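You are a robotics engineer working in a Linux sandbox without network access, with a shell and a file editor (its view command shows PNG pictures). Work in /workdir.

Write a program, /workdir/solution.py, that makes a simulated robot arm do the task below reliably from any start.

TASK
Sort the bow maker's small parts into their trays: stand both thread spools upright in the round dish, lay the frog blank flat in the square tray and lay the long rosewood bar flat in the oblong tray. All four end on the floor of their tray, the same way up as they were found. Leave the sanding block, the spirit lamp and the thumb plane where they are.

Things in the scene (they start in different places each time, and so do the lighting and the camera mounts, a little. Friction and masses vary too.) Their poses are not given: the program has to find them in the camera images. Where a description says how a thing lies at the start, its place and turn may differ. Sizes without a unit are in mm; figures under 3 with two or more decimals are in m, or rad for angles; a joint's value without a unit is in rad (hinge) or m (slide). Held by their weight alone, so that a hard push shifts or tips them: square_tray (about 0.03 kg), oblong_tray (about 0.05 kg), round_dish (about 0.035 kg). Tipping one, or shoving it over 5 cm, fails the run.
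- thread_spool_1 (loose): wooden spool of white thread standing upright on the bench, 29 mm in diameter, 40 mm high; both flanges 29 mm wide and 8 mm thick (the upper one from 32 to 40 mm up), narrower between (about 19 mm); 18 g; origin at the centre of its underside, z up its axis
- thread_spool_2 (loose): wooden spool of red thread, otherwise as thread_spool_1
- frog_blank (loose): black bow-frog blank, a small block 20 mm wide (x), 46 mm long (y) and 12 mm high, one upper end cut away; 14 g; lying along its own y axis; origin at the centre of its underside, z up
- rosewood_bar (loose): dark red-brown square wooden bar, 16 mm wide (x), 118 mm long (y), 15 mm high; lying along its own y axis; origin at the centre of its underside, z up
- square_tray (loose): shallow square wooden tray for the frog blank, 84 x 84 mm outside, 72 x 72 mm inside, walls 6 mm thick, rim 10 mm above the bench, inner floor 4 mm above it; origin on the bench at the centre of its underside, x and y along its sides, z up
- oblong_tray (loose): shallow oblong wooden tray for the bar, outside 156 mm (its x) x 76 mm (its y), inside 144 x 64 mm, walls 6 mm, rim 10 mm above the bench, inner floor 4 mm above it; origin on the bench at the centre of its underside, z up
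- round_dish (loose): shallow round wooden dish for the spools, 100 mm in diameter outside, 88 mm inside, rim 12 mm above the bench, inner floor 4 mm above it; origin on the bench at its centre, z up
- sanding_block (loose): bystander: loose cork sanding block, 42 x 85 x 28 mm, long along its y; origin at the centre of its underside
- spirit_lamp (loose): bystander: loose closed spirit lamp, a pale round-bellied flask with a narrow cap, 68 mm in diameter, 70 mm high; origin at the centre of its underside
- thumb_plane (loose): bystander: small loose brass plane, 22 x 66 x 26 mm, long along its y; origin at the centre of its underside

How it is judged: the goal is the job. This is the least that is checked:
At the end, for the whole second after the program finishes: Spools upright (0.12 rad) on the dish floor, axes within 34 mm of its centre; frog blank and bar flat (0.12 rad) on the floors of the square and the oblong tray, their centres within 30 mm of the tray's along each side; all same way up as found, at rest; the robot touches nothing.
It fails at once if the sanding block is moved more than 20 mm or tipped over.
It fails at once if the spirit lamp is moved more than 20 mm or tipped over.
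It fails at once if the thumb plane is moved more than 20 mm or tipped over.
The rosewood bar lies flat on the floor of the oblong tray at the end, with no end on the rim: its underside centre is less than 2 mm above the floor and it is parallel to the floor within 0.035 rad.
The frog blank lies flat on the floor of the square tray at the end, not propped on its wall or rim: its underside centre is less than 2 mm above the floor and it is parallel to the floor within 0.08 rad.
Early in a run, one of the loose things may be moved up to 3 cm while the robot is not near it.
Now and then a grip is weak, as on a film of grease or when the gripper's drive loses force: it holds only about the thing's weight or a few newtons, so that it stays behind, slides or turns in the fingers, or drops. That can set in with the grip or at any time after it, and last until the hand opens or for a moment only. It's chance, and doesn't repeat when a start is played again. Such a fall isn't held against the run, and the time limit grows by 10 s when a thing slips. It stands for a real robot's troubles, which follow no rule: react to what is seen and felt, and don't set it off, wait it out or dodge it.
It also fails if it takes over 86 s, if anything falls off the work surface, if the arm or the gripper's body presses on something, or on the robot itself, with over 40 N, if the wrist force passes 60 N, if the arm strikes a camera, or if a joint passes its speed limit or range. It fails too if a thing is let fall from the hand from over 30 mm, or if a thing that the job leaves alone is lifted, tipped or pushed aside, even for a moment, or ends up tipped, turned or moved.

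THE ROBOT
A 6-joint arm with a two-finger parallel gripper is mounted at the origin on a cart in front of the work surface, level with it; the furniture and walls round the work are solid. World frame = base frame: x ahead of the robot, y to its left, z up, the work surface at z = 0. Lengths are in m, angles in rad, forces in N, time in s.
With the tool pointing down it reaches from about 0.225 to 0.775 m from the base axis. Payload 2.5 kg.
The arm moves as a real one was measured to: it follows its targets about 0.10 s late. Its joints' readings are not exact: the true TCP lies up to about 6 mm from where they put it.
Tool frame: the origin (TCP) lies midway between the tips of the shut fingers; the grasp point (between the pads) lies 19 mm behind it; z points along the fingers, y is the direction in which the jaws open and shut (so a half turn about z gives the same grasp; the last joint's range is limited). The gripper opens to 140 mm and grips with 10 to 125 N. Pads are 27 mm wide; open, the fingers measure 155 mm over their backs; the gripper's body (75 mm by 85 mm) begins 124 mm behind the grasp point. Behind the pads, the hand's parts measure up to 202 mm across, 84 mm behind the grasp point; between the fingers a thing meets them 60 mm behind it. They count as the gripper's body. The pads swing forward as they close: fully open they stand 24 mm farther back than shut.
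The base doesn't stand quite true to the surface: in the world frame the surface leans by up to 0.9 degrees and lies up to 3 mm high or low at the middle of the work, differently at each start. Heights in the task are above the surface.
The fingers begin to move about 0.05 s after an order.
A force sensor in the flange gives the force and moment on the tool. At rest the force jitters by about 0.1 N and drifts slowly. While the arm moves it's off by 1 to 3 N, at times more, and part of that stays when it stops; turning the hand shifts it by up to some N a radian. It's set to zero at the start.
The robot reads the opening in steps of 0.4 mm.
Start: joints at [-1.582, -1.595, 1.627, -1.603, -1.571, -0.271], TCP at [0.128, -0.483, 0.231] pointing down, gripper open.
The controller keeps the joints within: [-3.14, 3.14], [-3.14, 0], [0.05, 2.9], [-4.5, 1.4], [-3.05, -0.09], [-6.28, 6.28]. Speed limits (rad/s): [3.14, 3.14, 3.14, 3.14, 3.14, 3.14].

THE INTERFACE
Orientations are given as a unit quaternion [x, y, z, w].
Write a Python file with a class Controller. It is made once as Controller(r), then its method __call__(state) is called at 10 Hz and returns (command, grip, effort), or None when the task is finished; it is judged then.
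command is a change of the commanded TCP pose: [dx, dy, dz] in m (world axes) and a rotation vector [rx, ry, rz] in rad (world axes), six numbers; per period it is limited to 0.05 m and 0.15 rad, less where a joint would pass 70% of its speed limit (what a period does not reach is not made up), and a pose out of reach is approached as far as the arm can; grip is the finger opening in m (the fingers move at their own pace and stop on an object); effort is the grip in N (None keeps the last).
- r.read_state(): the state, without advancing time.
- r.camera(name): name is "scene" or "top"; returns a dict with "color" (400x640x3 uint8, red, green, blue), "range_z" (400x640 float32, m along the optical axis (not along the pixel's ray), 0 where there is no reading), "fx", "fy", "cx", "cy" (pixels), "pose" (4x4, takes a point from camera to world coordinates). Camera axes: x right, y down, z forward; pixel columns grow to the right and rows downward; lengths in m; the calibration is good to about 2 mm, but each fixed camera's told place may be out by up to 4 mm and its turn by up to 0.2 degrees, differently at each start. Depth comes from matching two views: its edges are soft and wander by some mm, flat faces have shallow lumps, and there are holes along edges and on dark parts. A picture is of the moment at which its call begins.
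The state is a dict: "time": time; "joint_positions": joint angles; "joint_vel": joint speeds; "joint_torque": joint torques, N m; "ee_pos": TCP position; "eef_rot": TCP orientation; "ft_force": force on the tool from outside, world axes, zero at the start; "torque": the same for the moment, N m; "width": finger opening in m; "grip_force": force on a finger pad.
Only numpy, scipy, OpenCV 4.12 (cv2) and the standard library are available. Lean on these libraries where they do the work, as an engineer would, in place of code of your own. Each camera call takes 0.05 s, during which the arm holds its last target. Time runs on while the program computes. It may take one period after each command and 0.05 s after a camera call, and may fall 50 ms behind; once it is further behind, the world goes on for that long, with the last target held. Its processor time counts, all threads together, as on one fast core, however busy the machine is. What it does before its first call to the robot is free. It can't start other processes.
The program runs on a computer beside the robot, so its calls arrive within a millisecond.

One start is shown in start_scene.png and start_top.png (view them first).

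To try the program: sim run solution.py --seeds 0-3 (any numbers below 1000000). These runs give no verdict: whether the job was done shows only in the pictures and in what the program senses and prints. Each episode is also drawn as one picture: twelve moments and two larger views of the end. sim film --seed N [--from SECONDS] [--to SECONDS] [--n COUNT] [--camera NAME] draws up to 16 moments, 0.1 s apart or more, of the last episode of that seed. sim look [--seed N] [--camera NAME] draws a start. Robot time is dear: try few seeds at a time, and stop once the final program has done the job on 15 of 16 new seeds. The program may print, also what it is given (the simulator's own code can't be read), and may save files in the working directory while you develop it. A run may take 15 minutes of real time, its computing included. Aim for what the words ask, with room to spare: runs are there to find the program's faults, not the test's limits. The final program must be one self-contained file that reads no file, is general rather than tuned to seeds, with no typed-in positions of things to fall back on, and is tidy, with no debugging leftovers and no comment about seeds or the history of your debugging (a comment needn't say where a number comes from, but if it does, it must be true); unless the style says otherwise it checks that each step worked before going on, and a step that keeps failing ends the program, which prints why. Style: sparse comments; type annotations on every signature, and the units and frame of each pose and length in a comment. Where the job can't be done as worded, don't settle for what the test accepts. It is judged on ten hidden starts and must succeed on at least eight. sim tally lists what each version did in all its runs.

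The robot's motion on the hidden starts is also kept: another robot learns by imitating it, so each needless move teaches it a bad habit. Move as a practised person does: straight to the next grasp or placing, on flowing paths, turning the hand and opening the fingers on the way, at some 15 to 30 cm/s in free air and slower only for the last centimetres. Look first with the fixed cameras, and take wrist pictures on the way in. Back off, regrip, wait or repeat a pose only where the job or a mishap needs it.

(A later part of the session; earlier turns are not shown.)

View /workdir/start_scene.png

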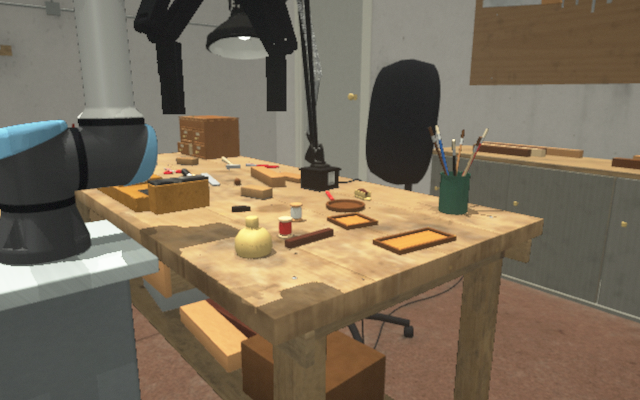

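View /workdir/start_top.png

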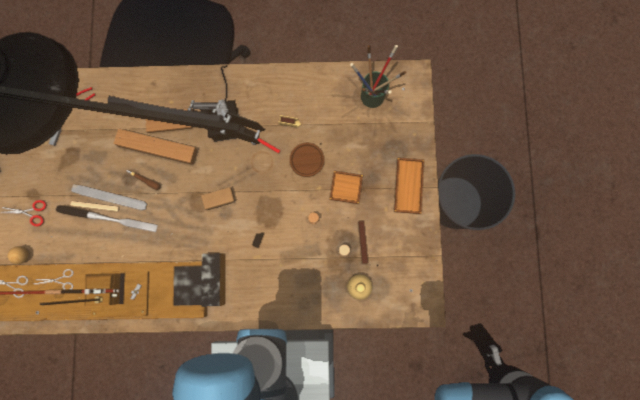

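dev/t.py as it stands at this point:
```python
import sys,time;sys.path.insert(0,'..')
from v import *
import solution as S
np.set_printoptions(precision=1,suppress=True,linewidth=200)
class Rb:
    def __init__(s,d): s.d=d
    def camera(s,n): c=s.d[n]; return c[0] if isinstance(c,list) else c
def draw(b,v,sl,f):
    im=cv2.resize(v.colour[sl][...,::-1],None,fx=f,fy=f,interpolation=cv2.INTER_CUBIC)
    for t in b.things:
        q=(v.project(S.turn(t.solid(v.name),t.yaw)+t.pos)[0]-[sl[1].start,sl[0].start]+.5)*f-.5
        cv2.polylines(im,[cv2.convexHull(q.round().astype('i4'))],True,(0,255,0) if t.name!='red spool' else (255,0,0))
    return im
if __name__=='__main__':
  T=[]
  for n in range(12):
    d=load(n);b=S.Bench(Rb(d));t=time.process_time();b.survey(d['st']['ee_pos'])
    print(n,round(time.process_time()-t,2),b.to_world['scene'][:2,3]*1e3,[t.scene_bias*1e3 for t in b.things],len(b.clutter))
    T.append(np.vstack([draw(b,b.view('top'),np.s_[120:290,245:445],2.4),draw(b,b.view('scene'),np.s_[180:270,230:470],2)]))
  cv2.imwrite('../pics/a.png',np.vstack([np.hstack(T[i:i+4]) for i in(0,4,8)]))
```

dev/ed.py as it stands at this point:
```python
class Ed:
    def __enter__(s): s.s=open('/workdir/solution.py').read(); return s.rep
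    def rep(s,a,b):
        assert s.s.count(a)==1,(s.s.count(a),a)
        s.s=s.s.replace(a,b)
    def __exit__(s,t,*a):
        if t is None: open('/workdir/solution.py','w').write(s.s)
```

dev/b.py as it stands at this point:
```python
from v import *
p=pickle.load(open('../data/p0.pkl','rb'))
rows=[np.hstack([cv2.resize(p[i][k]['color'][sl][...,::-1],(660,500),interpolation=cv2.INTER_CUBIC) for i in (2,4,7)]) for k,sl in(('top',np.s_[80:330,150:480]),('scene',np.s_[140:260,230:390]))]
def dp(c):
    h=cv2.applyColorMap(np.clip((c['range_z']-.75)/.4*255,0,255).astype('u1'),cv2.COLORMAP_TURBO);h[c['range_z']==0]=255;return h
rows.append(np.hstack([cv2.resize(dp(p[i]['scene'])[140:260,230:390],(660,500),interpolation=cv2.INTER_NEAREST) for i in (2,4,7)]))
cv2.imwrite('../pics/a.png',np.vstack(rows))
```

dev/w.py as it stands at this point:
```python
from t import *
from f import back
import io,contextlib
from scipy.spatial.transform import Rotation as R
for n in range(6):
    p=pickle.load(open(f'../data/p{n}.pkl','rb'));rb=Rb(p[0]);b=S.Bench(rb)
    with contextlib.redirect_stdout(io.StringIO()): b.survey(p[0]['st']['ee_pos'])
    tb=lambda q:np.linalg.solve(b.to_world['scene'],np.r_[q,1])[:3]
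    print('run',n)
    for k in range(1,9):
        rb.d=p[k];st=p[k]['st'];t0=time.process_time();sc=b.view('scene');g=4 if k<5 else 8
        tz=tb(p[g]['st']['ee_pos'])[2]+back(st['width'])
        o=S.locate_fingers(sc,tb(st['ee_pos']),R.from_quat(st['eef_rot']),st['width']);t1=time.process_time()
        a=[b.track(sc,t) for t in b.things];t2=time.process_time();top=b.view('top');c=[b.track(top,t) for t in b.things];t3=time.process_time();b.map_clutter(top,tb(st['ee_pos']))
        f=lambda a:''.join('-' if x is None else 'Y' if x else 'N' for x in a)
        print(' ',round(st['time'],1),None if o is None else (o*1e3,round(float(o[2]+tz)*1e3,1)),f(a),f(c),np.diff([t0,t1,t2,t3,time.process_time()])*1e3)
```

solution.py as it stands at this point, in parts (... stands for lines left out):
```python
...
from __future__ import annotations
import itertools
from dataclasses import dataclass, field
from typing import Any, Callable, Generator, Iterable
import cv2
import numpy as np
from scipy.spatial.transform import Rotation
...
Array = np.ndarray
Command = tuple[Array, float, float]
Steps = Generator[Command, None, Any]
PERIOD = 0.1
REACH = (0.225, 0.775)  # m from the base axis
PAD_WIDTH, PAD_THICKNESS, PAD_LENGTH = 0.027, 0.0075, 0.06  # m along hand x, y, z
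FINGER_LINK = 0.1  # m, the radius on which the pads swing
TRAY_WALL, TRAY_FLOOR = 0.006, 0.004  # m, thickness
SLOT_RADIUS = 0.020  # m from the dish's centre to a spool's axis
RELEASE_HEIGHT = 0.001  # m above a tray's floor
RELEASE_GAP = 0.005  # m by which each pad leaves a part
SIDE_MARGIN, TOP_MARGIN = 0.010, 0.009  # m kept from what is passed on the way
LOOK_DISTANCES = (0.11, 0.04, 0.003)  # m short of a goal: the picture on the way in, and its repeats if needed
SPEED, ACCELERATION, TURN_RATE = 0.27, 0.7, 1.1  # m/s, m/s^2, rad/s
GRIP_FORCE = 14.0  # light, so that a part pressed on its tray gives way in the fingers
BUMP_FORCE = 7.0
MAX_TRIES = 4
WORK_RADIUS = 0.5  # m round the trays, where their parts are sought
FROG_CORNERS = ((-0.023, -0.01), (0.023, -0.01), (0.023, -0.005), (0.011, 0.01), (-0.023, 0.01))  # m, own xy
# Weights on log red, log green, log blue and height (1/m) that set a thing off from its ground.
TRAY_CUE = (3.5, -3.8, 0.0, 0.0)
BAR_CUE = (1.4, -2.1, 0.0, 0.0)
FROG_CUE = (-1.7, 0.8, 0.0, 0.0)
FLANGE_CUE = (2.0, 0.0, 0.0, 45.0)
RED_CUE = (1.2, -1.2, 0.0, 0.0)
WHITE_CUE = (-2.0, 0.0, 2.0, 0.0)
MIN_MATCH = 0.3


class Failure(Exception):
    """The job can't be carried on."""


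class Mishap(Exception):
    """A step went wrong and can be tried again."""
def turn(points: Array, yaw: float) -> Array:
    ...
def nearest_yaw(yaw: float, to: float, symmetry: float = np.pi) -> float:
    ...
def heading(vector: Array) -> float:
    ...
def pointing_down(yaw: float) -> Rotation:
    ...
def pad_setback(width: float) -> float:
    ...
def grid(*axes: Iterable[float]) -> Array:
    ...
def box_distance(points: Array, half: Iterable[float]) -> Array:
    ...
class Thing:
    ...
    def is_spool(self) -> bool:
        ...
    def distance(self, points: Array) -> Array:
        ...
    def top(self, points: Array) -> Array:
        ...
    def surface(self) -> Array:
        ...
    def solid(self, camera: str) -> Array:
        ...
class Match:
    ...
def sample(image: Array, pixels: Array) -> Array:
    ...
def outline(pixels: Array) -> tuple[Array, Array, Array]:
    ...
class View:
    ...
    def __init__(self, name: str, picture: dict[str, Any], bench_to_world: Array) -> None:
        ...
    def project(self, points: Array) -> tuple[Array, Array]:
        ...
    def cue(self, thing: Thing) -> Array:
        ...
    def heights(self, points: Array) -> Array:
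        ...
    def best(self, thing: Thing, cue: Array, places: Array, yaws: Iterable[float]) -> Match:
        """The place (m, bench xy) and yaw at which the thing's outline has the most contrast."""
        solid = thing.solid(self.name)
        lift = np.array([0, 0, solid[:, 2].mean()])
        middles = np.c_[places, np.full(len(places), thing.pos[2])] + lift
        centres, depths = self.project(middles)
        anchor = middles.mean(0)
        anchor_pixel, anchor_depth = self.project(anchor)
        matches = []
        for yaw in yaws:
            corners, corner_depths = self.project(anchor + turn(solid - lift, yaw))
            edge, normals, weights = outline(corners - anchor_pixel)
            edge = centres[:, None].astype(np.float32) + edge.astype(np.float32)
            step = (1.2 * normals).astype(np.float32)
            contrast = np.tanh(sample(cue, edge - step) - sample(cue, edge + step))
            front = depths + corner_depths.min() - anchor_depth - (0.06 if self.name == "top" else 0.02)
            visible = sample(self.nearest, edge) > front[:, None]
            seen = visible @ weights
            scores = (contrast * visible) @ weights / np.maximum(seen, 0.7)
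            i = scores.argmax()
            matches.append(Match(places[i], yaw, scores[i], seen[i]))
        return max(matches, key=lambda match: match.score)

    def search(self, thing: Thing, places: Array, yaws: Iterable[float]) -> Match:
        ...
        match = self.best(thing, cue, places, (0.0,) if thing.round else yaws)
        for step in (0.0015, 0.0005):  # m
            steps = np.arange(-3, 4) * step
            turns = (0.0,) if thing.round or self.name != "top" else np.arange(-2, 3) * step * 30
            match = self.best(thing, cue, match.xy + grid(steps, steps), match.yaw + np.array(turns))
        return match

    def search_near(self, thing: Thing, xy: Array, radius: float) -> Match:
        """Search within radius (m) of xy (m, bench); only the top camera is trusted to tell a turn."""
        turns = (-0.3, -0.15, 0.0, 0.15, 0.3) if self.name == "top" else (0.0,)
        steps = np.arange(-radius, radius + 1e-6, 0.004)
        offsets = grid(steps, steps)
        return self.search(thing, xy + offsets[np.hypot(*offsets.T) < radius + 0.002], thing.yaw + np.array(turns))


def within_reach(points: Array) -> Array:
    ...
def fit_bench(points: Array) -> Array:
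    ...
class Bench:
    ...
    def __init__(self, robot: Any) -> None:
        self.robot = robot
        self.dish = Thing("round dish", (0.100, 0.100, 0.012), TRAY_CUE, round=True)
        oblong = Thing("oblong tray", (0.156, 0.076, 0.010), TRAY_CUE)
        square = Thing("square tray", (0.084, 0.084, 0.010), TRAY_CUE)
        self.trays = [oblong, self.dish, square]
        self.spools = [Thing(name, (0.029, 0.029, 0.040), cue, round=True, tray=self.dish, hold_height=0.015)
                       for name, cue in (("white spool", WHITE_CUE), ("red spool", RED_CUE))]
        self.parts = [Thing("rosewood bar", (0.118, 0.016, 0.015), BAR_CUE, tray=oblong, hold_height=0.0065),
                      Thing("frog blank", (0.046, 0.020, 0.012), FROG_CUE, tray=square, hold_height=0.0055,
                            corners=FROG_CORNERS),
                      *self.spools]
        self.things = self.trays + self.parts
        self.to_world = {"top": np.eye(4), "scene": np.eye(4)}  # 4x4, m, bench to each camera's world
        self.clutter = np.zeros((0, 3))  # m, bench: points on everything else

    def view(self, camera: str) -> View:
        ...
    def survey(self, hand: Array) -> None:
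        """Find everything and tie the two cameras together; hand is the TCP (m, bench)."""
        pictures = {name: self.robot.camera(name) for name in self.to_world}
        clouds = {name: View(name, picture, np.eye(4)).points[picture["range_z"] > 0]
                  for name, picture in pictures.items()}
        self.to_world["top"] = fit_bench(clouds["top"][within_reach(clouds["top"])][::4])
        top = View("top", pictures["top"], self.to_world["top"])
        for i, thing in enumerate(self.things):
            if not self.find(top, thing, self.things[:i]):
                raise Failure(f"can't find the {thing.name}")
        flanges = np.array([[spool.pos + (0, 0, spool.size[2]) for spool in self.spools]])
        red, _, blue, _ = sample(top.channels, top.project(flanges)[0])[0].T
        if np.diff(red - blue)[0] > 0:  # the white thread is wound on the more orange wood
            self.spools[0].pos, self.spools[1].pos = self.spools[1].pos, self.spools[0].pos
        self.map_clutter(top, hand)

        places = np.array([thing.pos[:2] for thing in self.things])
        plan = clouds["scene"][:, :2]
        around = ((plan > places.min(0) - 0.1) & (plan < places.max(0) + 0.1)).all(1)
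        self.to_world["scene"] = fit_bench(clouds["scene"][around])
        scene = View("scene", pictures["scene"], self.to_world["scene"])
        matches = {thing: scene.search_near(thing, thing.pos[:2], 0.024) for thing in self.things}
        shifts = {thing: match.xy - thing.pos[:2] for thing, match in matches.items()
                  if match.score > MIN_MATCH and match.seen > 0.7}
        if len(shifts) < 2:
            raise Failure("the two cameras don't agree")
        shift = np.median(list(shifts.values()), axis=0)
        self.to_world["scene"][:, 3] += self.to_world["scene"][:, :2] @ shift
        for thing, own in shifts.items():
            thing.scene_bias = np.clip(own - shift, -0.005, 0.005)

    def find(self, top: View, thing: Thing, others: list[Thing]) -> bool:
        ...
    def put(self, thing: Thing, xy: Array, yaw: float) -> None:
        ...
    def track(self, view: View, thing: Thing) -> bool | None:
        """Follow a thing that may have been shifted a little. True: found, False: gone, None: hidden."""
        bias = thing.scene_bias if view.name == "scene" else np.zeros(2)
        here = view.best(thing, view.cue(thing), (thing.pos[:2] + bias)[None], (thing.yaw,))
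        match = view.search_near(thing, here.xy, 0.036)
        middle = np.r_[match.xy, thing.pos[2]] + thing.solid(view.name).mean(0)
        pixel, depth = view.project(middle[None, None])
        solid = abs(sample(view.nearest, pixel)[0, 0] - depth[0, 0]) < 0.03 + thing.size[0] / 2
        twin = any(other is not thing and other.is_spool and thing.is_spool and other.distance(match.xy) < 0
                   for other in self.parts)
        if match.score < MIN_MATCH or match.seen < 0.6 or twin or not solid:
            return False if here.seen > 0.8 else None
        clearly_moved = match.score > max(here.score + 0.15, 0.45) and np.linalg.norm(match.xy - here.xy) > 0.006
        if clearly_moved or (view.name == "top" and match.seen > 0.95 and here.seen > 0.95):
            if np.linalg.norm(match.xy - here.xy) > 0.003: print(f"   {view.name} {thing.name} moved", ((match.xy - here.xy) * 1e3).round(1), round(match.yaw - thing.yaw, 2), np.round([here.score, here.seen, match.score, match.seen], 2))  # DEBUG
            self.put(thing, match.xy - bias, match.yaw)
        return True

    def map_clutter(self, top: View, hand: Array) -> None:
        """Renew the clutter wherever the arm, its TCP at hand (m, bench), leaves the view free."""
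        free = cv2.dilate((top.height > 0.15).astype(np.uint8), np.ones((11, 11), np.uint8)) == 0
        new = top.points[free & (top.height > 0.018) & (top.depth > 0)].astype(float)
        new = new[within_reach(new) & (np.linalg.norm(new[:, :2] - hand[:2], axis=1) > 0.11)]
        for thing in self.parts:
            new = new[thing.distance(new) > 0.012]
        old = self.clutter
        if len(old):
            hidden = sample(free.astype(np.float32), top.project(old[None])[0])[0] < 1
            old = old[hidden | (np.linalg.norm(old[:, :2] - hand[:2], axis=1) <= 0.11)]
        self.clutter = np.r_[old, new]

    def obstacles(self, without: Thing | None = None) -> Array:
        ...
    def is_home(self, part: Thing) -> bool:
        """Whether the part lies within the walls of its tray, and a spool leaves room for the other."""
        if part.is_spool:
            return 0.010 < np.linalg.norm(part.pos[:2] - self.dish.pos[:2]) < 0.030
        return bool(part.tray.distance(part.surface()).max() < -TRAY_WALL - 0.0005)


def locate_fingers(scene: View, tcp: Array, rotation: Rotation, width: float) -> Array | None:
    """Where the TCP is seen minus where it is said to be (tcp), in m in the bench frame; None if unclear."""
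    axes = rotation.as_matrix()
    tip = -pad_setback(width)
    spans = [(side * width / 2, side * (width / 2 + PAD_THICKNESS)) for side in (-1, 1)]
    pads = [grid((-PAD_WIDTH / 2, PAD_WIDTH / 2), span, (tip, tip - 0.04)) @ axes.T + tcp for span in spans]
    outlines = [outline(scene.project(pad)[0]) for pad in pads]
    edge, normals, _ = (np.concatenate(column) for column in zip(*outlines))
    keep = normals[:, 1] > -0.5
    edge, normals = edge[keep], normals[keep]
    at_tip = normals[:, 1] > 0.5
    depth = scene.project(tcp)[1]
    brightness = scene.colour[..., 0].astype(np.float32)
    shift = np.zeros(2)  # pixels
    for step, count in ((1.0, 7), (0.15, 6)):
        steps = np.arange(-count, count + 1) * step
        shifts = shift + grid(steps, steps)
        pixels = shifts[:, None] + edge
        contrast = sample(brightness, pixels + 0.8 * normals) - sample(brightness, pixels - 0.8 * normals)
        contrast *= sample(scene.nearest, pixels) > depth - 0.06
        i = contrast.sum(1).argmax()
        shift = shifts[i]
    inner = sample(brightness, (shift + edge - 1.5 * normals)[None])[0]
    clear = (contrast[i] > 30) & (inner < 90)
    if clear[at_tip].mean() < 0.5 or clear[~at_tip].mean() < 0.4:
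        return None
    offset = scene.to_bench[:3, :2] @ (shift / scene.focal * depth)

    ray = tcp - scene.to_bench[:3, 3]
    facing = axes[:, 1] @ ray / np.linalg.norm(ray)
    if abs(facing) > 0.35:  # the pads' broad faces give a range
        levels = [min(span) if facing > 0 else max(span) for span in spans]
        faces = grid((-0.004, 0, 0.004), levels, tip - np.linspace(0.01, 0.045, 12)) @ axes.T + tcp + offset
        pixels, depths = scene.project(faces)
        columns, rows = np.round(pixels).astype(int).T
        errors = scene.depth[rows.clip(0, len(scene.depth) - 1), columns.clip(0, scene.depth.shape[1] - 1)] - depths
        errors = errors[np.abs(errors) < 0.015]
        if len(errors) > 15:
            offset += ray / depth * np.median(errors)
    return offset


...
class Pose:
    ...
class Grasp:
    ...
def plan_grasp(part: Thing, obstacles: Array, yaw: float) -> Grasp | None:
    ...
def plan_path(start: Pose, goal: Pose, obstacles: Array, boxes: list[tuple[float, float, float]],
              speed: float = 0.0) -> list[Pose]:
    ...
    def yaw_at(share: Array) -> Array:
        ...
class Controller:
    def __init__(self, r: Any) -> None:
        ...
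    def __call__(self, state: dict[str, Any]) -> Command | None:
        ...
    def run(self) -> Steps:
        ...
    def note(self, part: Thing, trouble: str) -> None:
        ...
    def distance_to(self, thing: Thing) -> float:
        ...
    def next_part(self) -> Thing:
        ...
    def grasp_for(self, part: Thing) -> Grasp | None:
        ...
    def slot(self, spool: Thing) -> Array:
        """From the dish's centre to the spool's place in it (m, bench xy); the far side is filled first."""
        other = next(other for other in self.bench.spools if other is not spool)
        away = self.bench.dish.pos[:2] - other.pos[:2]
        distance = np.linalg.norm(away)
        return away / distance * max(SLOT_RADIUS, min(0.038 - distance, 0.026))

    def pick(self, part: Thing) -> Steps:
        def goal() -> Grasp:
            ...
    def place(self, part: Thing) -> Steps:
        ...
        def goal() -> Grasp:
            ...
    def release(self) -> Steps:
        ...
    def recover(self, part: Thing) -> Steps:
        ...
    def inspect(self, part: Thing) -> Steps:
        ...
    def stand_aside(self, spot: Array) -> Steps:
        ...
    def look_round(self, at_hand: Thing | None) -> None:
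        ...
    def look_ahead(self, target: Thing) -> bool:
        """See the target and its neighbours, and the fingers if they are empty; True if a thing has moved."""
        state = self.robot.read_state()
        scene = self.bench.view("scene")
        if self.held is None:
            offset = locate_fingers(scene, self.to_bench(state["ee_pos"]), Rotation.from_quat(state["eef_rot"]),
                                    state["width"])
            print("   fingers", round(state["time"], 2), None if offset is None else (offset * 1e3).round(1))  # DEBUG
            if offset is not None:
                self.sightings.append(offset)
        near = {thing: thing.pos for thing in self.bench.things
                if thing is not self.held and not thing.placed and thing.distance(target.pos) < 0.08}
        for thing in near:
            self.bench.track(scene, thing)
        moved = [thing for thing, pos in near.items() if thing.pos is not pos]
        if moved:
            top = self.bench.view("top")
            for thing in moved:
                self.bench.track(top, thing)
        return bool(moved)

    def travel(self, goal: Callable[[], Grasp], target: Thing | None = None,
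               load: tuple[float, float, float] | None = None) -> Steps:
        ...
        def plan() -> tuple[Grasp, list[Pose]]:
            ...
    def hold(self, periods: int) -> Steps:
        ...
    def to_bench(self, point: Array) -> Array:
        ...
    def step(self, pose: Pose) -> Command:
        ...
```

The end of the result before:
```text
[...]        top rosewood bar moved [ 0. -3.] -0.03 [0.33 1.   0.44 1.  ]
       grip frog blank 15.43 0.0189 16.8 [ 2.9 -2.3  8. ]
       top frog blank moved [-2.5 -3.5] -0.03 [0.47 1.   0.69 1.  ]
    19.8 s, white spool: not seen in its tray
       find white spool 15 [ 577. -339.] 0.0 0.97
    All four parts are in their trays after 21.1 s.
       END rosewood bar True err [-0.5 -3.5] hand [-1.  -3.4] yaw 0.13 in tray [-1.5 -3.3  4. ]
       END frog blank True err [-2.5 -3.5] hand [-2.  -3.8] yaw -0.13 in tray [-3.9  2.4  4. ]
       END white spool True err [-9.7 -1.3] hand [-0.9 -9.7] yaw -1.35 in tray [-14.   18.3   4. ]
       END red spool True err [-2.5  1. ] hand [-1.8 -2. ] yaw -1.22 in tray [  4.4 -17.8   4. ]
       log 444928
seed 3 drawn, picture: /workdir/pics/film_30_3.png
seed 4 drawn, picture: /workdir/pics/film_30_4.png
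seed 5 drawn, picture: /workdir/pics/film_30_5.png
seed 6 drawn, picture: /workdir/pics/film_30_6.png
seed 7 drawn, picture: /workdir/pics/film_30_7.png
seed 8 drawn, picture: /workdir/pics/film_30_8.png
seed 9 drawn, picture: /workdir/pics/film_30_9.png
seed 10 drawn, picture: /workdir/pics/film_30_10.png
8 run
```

```bash
cd /workdir/dev; cat > x.py <<'E'
from t import *
import io,contextlib
from scipy.spatial.transform import Rotation as R
def setup(n):
    d=pickle.load(open(f'../logs/{n}.pkl','rb'));P=d['pics'];b=S.Bench(Rb({k:p for k,_,p in P[:2]}))
    with contextlib.redirect_stdout(io.StringIO()): b.survey(P[0][1]['ee_pos'])
    return d,P,b
if __name__=='__main__':
  rows=[]
  for n in sys.argv[1:]:
    d,P,b=setup(n);T=[]
    for k,st,p in P[2:]:
        if k!='scene' or len(T)>9: continue
        v=S.View(k,p,b.to_world[k]);q=np.linalg.solve(b.to_world[k],np.r_[st['ee_pos'],1])[:3]
        o=S.locate_fingers(v,q,R.from_quat(st['eef_rot']),st['width']) if st['grip_force']<1 else 0
        x,y=v.project(q)[0].astype(int);im=cv2.resize(v.colour[y-35:y+40,x-32:x+33,::-1],None,fx=3,fy=3,interpolation=cv2.INTER_CUBIC)
        cv2.putText(im,f"{st['time']:.1f} {'NONE' if o is None else ''}",(2,215),0,.6,(0,255,0),2);T.append(im)
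    rows.append(np.hstack(T+[T[0]*0]*(10-len(T))))
  cv2.imwrite('../pics/a.png',np.vstack(rows))
E
python3 x.py 413387 240821 281302 560658 350343 444928
```

View /workdir/pics/a.png

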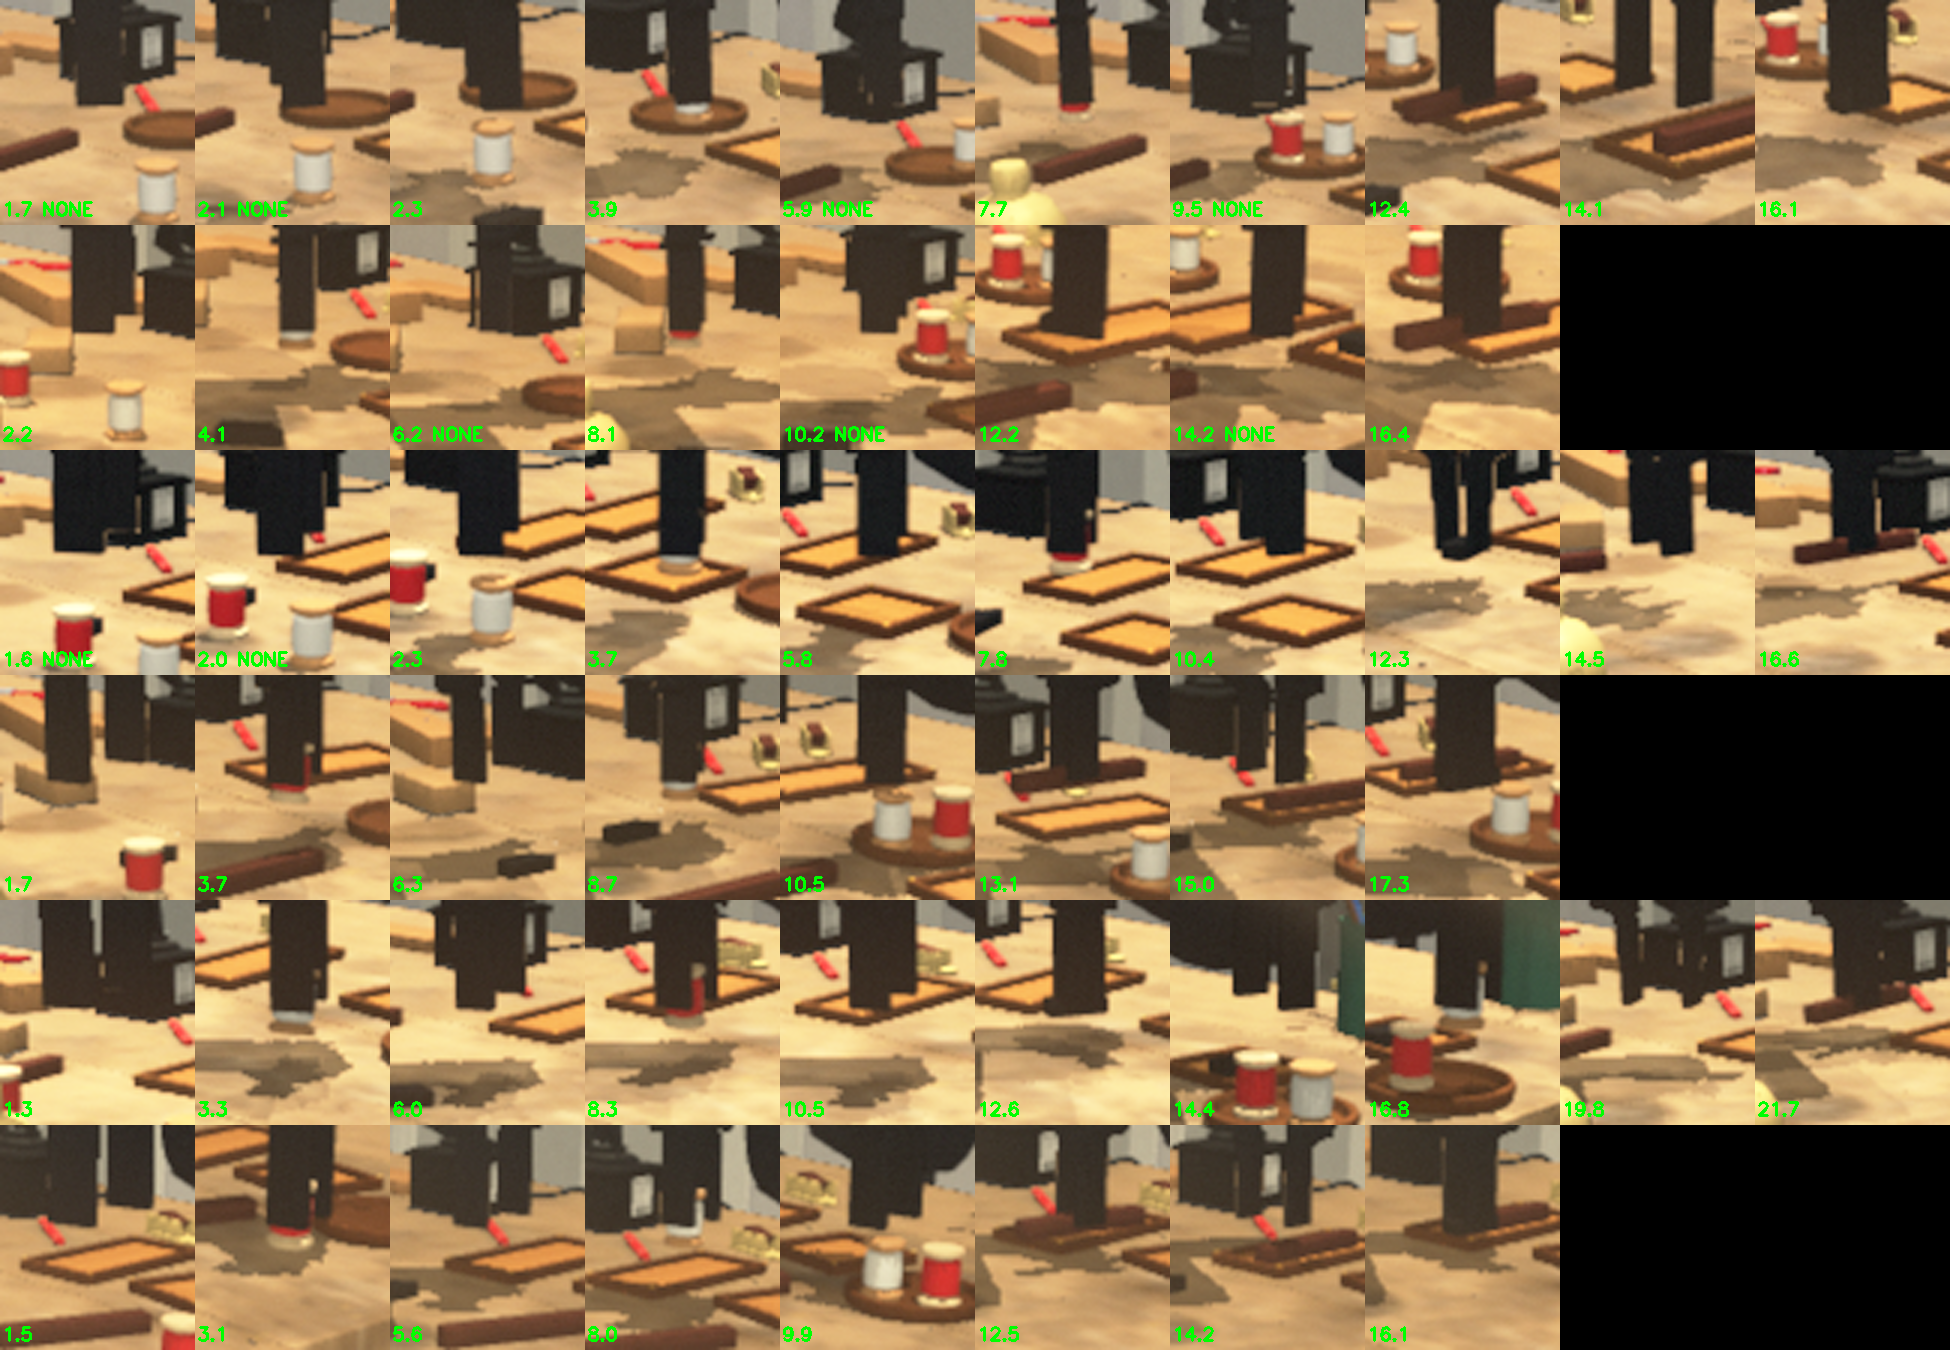

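```bash
cd /workdir/dev; python3 - <<'E'
from ed import Ed
with Ed() as rep:
    rep('''MIN_MATCH = 0.3
''','''MIN_MATCH = 0.3
SCENE_SINK = 0.0014  # m by which outlines in the scene picture lie lower than its depths would have them
''')
    rep('''        middles = np.c_[places, np.full(len(places), thing.pos[2])] + lift''','''        base = thing.pos[2] - (SCENE_SINK if self.name == "scene" else 0.0)
        middles = np.c_[places, np.full(len(places), base)] + lift''')
    rep('''    def search_near(self, thing: Thing, xy: Array, radius: float) -> Match:''','''    def search_near(self, thing: Thing, xy: Array, radius: float, twin: Thing | None = None) -> Match:''')
    rep('''        return self.search(thing, xy + offsets[np.hypot(*offsets.T) < radius + 0.002], thing.yaw + np.array(turns))
''','''        places = xy + offsets[np.hypot(*offsets.T) < radius + 0.002]
        if twin:
            places = places[twin.distance(places) > 0.008]
        return self.search(thing, places, thing.yaw + np.array(turns))
''')
    a=open('../solution.py').read()
    old=a[a.index("        match = view.search_near(thing, here.xy, 0.036)"):a.index("    def map_clutter")]
    rep(old,'''        match = view.search_near(thing, here.xy, 0.036, self.twin(thing))
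        middle = np.r_[match.xy, thing.pos[2] + thing.solid(view.name)[:, 2].mean()][None, None]
        if view.name == "top":
            in_view = match.seen > (0.9 if thing.tray else 0.6)
            solid = not thing.is_spool or abs(view.heights(middle)[0, 0] - middle[0, 0, 2]) < 0.007
        else:
            pixel, depth = view.project(middle)
            in_view = match.seen > 0.6
            solid = abs(sample(view.nearest, pixel)[0, 0] - depth[0, 0]) < 0.03 + thing.size[0] / 2
        if match.score < MIN_MATCH or not in_view or not solid:
            return False if here.seen > 0.95 else None
        shift = match.xy - here.xy
        moved = match.score > max(here.score + 0.15, 0.4) and np.linalg.norm(shift) > 0.006
        if moved or (view.name == "top" and min(match.seen, here.seen) > 0.9):
            if np.linalg.norm(shift) > 0.004: print(f"   {view.name} {thing.name} moved", (shift * 1e3).round(1), round(match.yaw - thing.yaw, 2), np.round([here.score, here.seen, match.score, match.seen], 2))  # DEBUG
            self.put(thing, match.xy - bias, match.yaw)
        if moved:
            for part in self.parts:
                part.checked &= part.tray is not thing
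        return True

    def twin(self, thing: Thing) -> Thing | None:
        return self.spools[1 - self.spools.index(thing)] if thing.is_spool else None

''')
    rep('''        other = next(other for other in self.bench.spools if other is not spool)
        away = self.bench.dish.pos[:2] - other.pos[:2]''','''        away = self.bench.dish.pos[:2] - self.bench.twin(spool).pos[:2]''')
    rep('''        self.clutter = np.zeros((0, 3))''','''        self.backdrop = np.zeros((0, 0), np.float32)  # red channel of the first scene picture
        self.clutter = np.zeros((0, 3))''')
    rep('''        matches = {thing: scene''','''        self.backdrop = scene.colour[..., 0].astype(np.float32)
        matches = {thing: scene''')
    rep("def locate_fingers(scene: View, tcp","def locate_fingers(scene: View, backdrop: Array, tcp")
    old=a[a.index("    outlines = [outline(scene"):a.index("    offset = scene.to_bench[:3, :2]")]
    rep(old,'''    corners = [scene.project(pad)[0].astype(np.float32) for pad in pads]
    edge, normals, _ = (np.concatenate(column) for column in zip(*map(outline, corners)))
    hulls = [cv2.convexHull(pixels) for pixels in corners]
    exposed = [all(cv2.pointPolygonTest(hull, tuple(pixel), False) < 0 for hull in hulls) for pixel in edge + normals]
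    keep = (normals[:, 1] > -0.5) & exposed
    edge, normals = edge[keep], normals[keep]
    at_tip = normals[:, 1] > 0.5
    depth = scene.project(tcp)[1]
    brightness = scene.colour[..., 0].astype(np.float32)
    shift = np.zeros(2)  # pixels
    for step, count in ((1.0, 7), (0.15, 6)):
        steps = np.arange(-count, count + 1) * step
        shifts = shift + grid(steps, steps)
        pixels = shifts[:, None] + edge
        inner = sample(brightness, pixels - 0.8 * normals)
        contrast = np.minimum(sample(brightness, pixels + 0.8 * normals), sample(backdrop, pixels - 0.8 * normals)) - inner
        contrast *= sample(scene.nearest, pixels) > depth - 0.07
        i = contrast.sum(1).argmax()
        shift = shifts[i]
    clear = (contrast[i] > 30) & (inner[i] < 110)
    if clear[at_tip].sum() < 6 or clear[~at_tip].sum() < 6 or np.abs(shift).max() > 7:
        return None
''')
    rep('''            offset = locate_fingers(scene, self.to_bench(state["ee_pos"]), Rotation.from_quat(state["eef_rot"]),
                                    state["width"])''','''            offset = locate_fingers(scene, self.bench.backdrop, self.to_bench(state["ee_pos"]),
                                    Rotation.from_quat(state["eef_rot"]), state["width"])''')
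    rep("(0.11, 0.04, 0.003)","(0.09, 0.03, 0.003)")
E
sed -i 's/S.locate_fingers(sc,/S.locate_fingers(sc,b.backdrop,/' w.py; sed -i 's/S.locate_fingers(v,/S.locate_fingers(v,b.backdrop,/' x.py
python3 w.py | sed 's/ [YN-]\{7\} .*//;s/array//'; cat > y.py <<'E'
from x import *
import glob
for n in sys.argv[1:] or [f[-10:-4] for f in glob.glob('../logs/*.pkl')]:
    d,P,b=setup(n);print(n,b.to_world['scene'][:2,3]*1e3)
    for k,st,p in P[2:]:
        if k!='scene': continue
        v=S.View(k,p,b.to_world[k]);q=np.linalg.solve(b.to_world[k],np.r_[st['ee_pos'],1])[:3]
        if st['grip_force']<1:
            o=S.locate_fingers(v,b.backdrop,q,R.from_quat(st['eef_rot']),st['width']);print('  ',round(st['time'],1),None if o is None else o*1e3,end='')
        if n=='560658' and st['time']<7: print(st['time'],v.search_near(b.dish,b.dish.pos[:2],.036).xy*1e3,b.dish.pos*1e3)
    print()
E
python3 y.py
```

```text
run 0
  2.6 (([ 0.6, -7.5,  5.5]), -0.4)
  2.9 (([-0.1, -8. ,  5.7]), -0.1)
  3.6 (([ 0.1, -7.8,  6.8]), 0.9)
   scene frog blank moved [-6.5 -2.5] 0.0 [0.4 0.6 0.6 0.6]
   top frog blank moved [6.5 2.5] 0.04 [0.5 1.  0.7 1. ]
  11.1 None
   scene white spool moved [ -8.5 -16.5] 0.0 [0.  1.  0.6 1. ]
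  14.2 (([  0.3, -11.6,   7. ]), -0.1)
  14.5 (([  0.5, -11.3,   7. ]), -0.1)
  15.2 (([ 1.5, -9.9,  6.4]), -0.7)
  21.1 (([ 2.1, -8.4,  5.1]), -2.0)
run 1
  2.6 (([ 2.8, -4.5,  7.2]), 1.1)
  2.9 (([ 3.4, -4.4,  8. ]), 1.9)
   scene red spool moved [11. 15.] 0.0 [0.4 1.  0.6 1. ]
  3.6 (([ 1.5, -5.9,  7.7]), 1.6)
  11.3 (([ 1.9, -5.1,  6.7]), 0.6)
  14.4 (([ 5., -2.,  8.]), 0.2)
  14.7 (([ 5.1, -1.8,  7.9]), 0.2)
  15.4 (([ 5.5, -1. ,  7.4]), -0.3)
  20.6 (([ 5.8, -1.1,  7. ]), -0.7)
run 2
  2.6 (([ 0.8, -0.8,  2.8]), 1.0)
  2.9 (([ 0.7, -0.9,  2.7]), 0.9)
  3.6 (([ 1.2, -0.6,  3.3]), 1.5)
   scene white spool moved [-19.5  -1. ] 0.0 [0.1 1.  0.7 1. ]
  15.0 (([ 0.6, -1.5,  2.4]), 0.7)
  18.1 (([3.5, 2.1, 1.6]), -0.4)
  18.4 (([4. , 3. , 1.3]), -0.6)
  19.1 (([2.6, 0. , 2. ]), 0.1)
  28.8 None
run 3
   top frog blank moved [ 9.5 27.5] 0.03 [-0.1  1.   0.7  1. ]
  2.7 (([-2.3, -2.9,  5.7]), 1.4)
  3.0 (([-1.5, -2.1,  4.2]), -0.1)
   scene frog blank moved [-0.5 -7.5] 0.0 [0.7 0.6 0.8 0.7]
   top frog blank moved [0.5 7. ] -0.02 [0.4 1.  0.7 1. ]
  3.7 None
  12.6 None
  15.8 (([-0.2, -1.1,  5.6]), -0.1)
  16.1 (([-1. , -2.9,  6.1]), 0.4)
  16.8 (([-1. , -3.6,  5.6]), -0.1)
  23.7 (([-1.1, -3.8,  5.8]), 0.1)
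run 4
  2.5 (([-4. , -4.5,  6.1]), 0.4)
  2.8 (([-3.3, -4. ,  5.6]), -0.1)
  3.5 (([-3.1, -4.1,  5.5]), -0.2)
   scene round dish moved [-8.  16.5] 0.0 [0.3 0.8 0.7 1. ]
  8.5 (([-4. , -5.3,  5.8]), 0.1)
  11.7 (([-2.4, -3.8,  5.6]), 0.3)
  12.0 (([-1.7, -2.5,  5.2]), -0.0)
  12.7 (([-2.7, -5.2,  5.8]), 0.5)
  17.3 None
run 5
   scene frog blank moved [ 13.5 -13.5] 0.0 [0.2 0.8 0.7 0.8]
   top frog blank moved [ 5.5 -0.5] 0.0 [0.6 1.  0.7 1. ]
  2.5 (([ 0.7, -3.8,  5.2]), 2.0)
  2.8 (([ 0.4, -3.7,  5. ]), 1.8)
  3.5 (([ 1.3, -3.5,  5.1]), 1.9)
  13.6 (([ 1.5, -3.7,  4.6]), 1.3)
  16.9 (([ 2. , -3.5,  4.7]), 1.2)
  17.2 (([ 2.8, -1.8,  4.3]), 0.7)
  17.9 (([ 1. , -5.6,  5.4]), 1.8)
  24.8 (([ 0.7, -6.6,  5.1]), 1.5)
413387 [-1.5  2. ]
   1.7 [-0.  -2.3  7.3]   2.1 [ 0.4 -3.1  7.3]   2.3 [ 1.7 -2.7  7.2]   5.9 None   9.5 None   14.1 [ 0.6 -3.1  8.5]
224261 [-0.3  6.3]
   2.0 None   6.8 [ 1.9 -1.   2.6]   10.9 [2.6 0.1 3.5]   15.0 [1.4 0.1 3.5]   19.3 [3.1 0.5 2.4]
350343 [-2. -1.]
   1.3 [-0.4 -2.8  4. ]   6.0 [ 0.2 -3.6  3.6]   10.5 [-1.4 -4.8  4.5]   14.4 [ 0.1 -3.6  3.7]   19.8 [ 3.8 -0.7  2.6]
281302 [-6.3  1. ]
   1.6 [-2.1 -0.5  7.5]   2.0 [-1.6 -0.7  7.5]   2.3 [-2.1 -2.5  8.2]   5.8 [ 0.2 -2.1  8.2]   10.4 [-0.5 -1.8  8.3]   14.5 [2.2 0.6 7.7]
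185025 [1. 0.]
   2.0 None   5.9 None   9.5 [ 3.  -2.   4.3]   13.8 [ 1.1 -3.   5. ]
444928 [ 1. -1.]
   1.5 [ 0.8 -1.9  7.5]   5.6 [ 4.3 -2.1  8. ]   9.9 [ 2.1 -2.3  8. ]   14.2 [ 2.9 -2.8  8.5]
240821 [2.5 1.5]
   2.2 [ 1.5 -2.2  5.5]   6.2 None   10.2 [ 3.6 -2.4  5.7]   14.2 [ 2.  -3.3  6.7]
560658 [ 0.7 -0.8]
   1.7 [-3.5 -3.8  5.7]1.7167 [ 601.8 -291.5] [ 601.8 -292.5    0. ]
3.7167 [ 601.8 -291.5] [ 601.8 -292.5    0. ]
   6.3 [-1.6 -2.3  5.8]6.3167 [ 586.8 -299.5] [ 601.8 -292.5    0. ]
   10.5 [-1.9 -2.9  5.8]   15.0 [-1.4 -2.   5.6]
```

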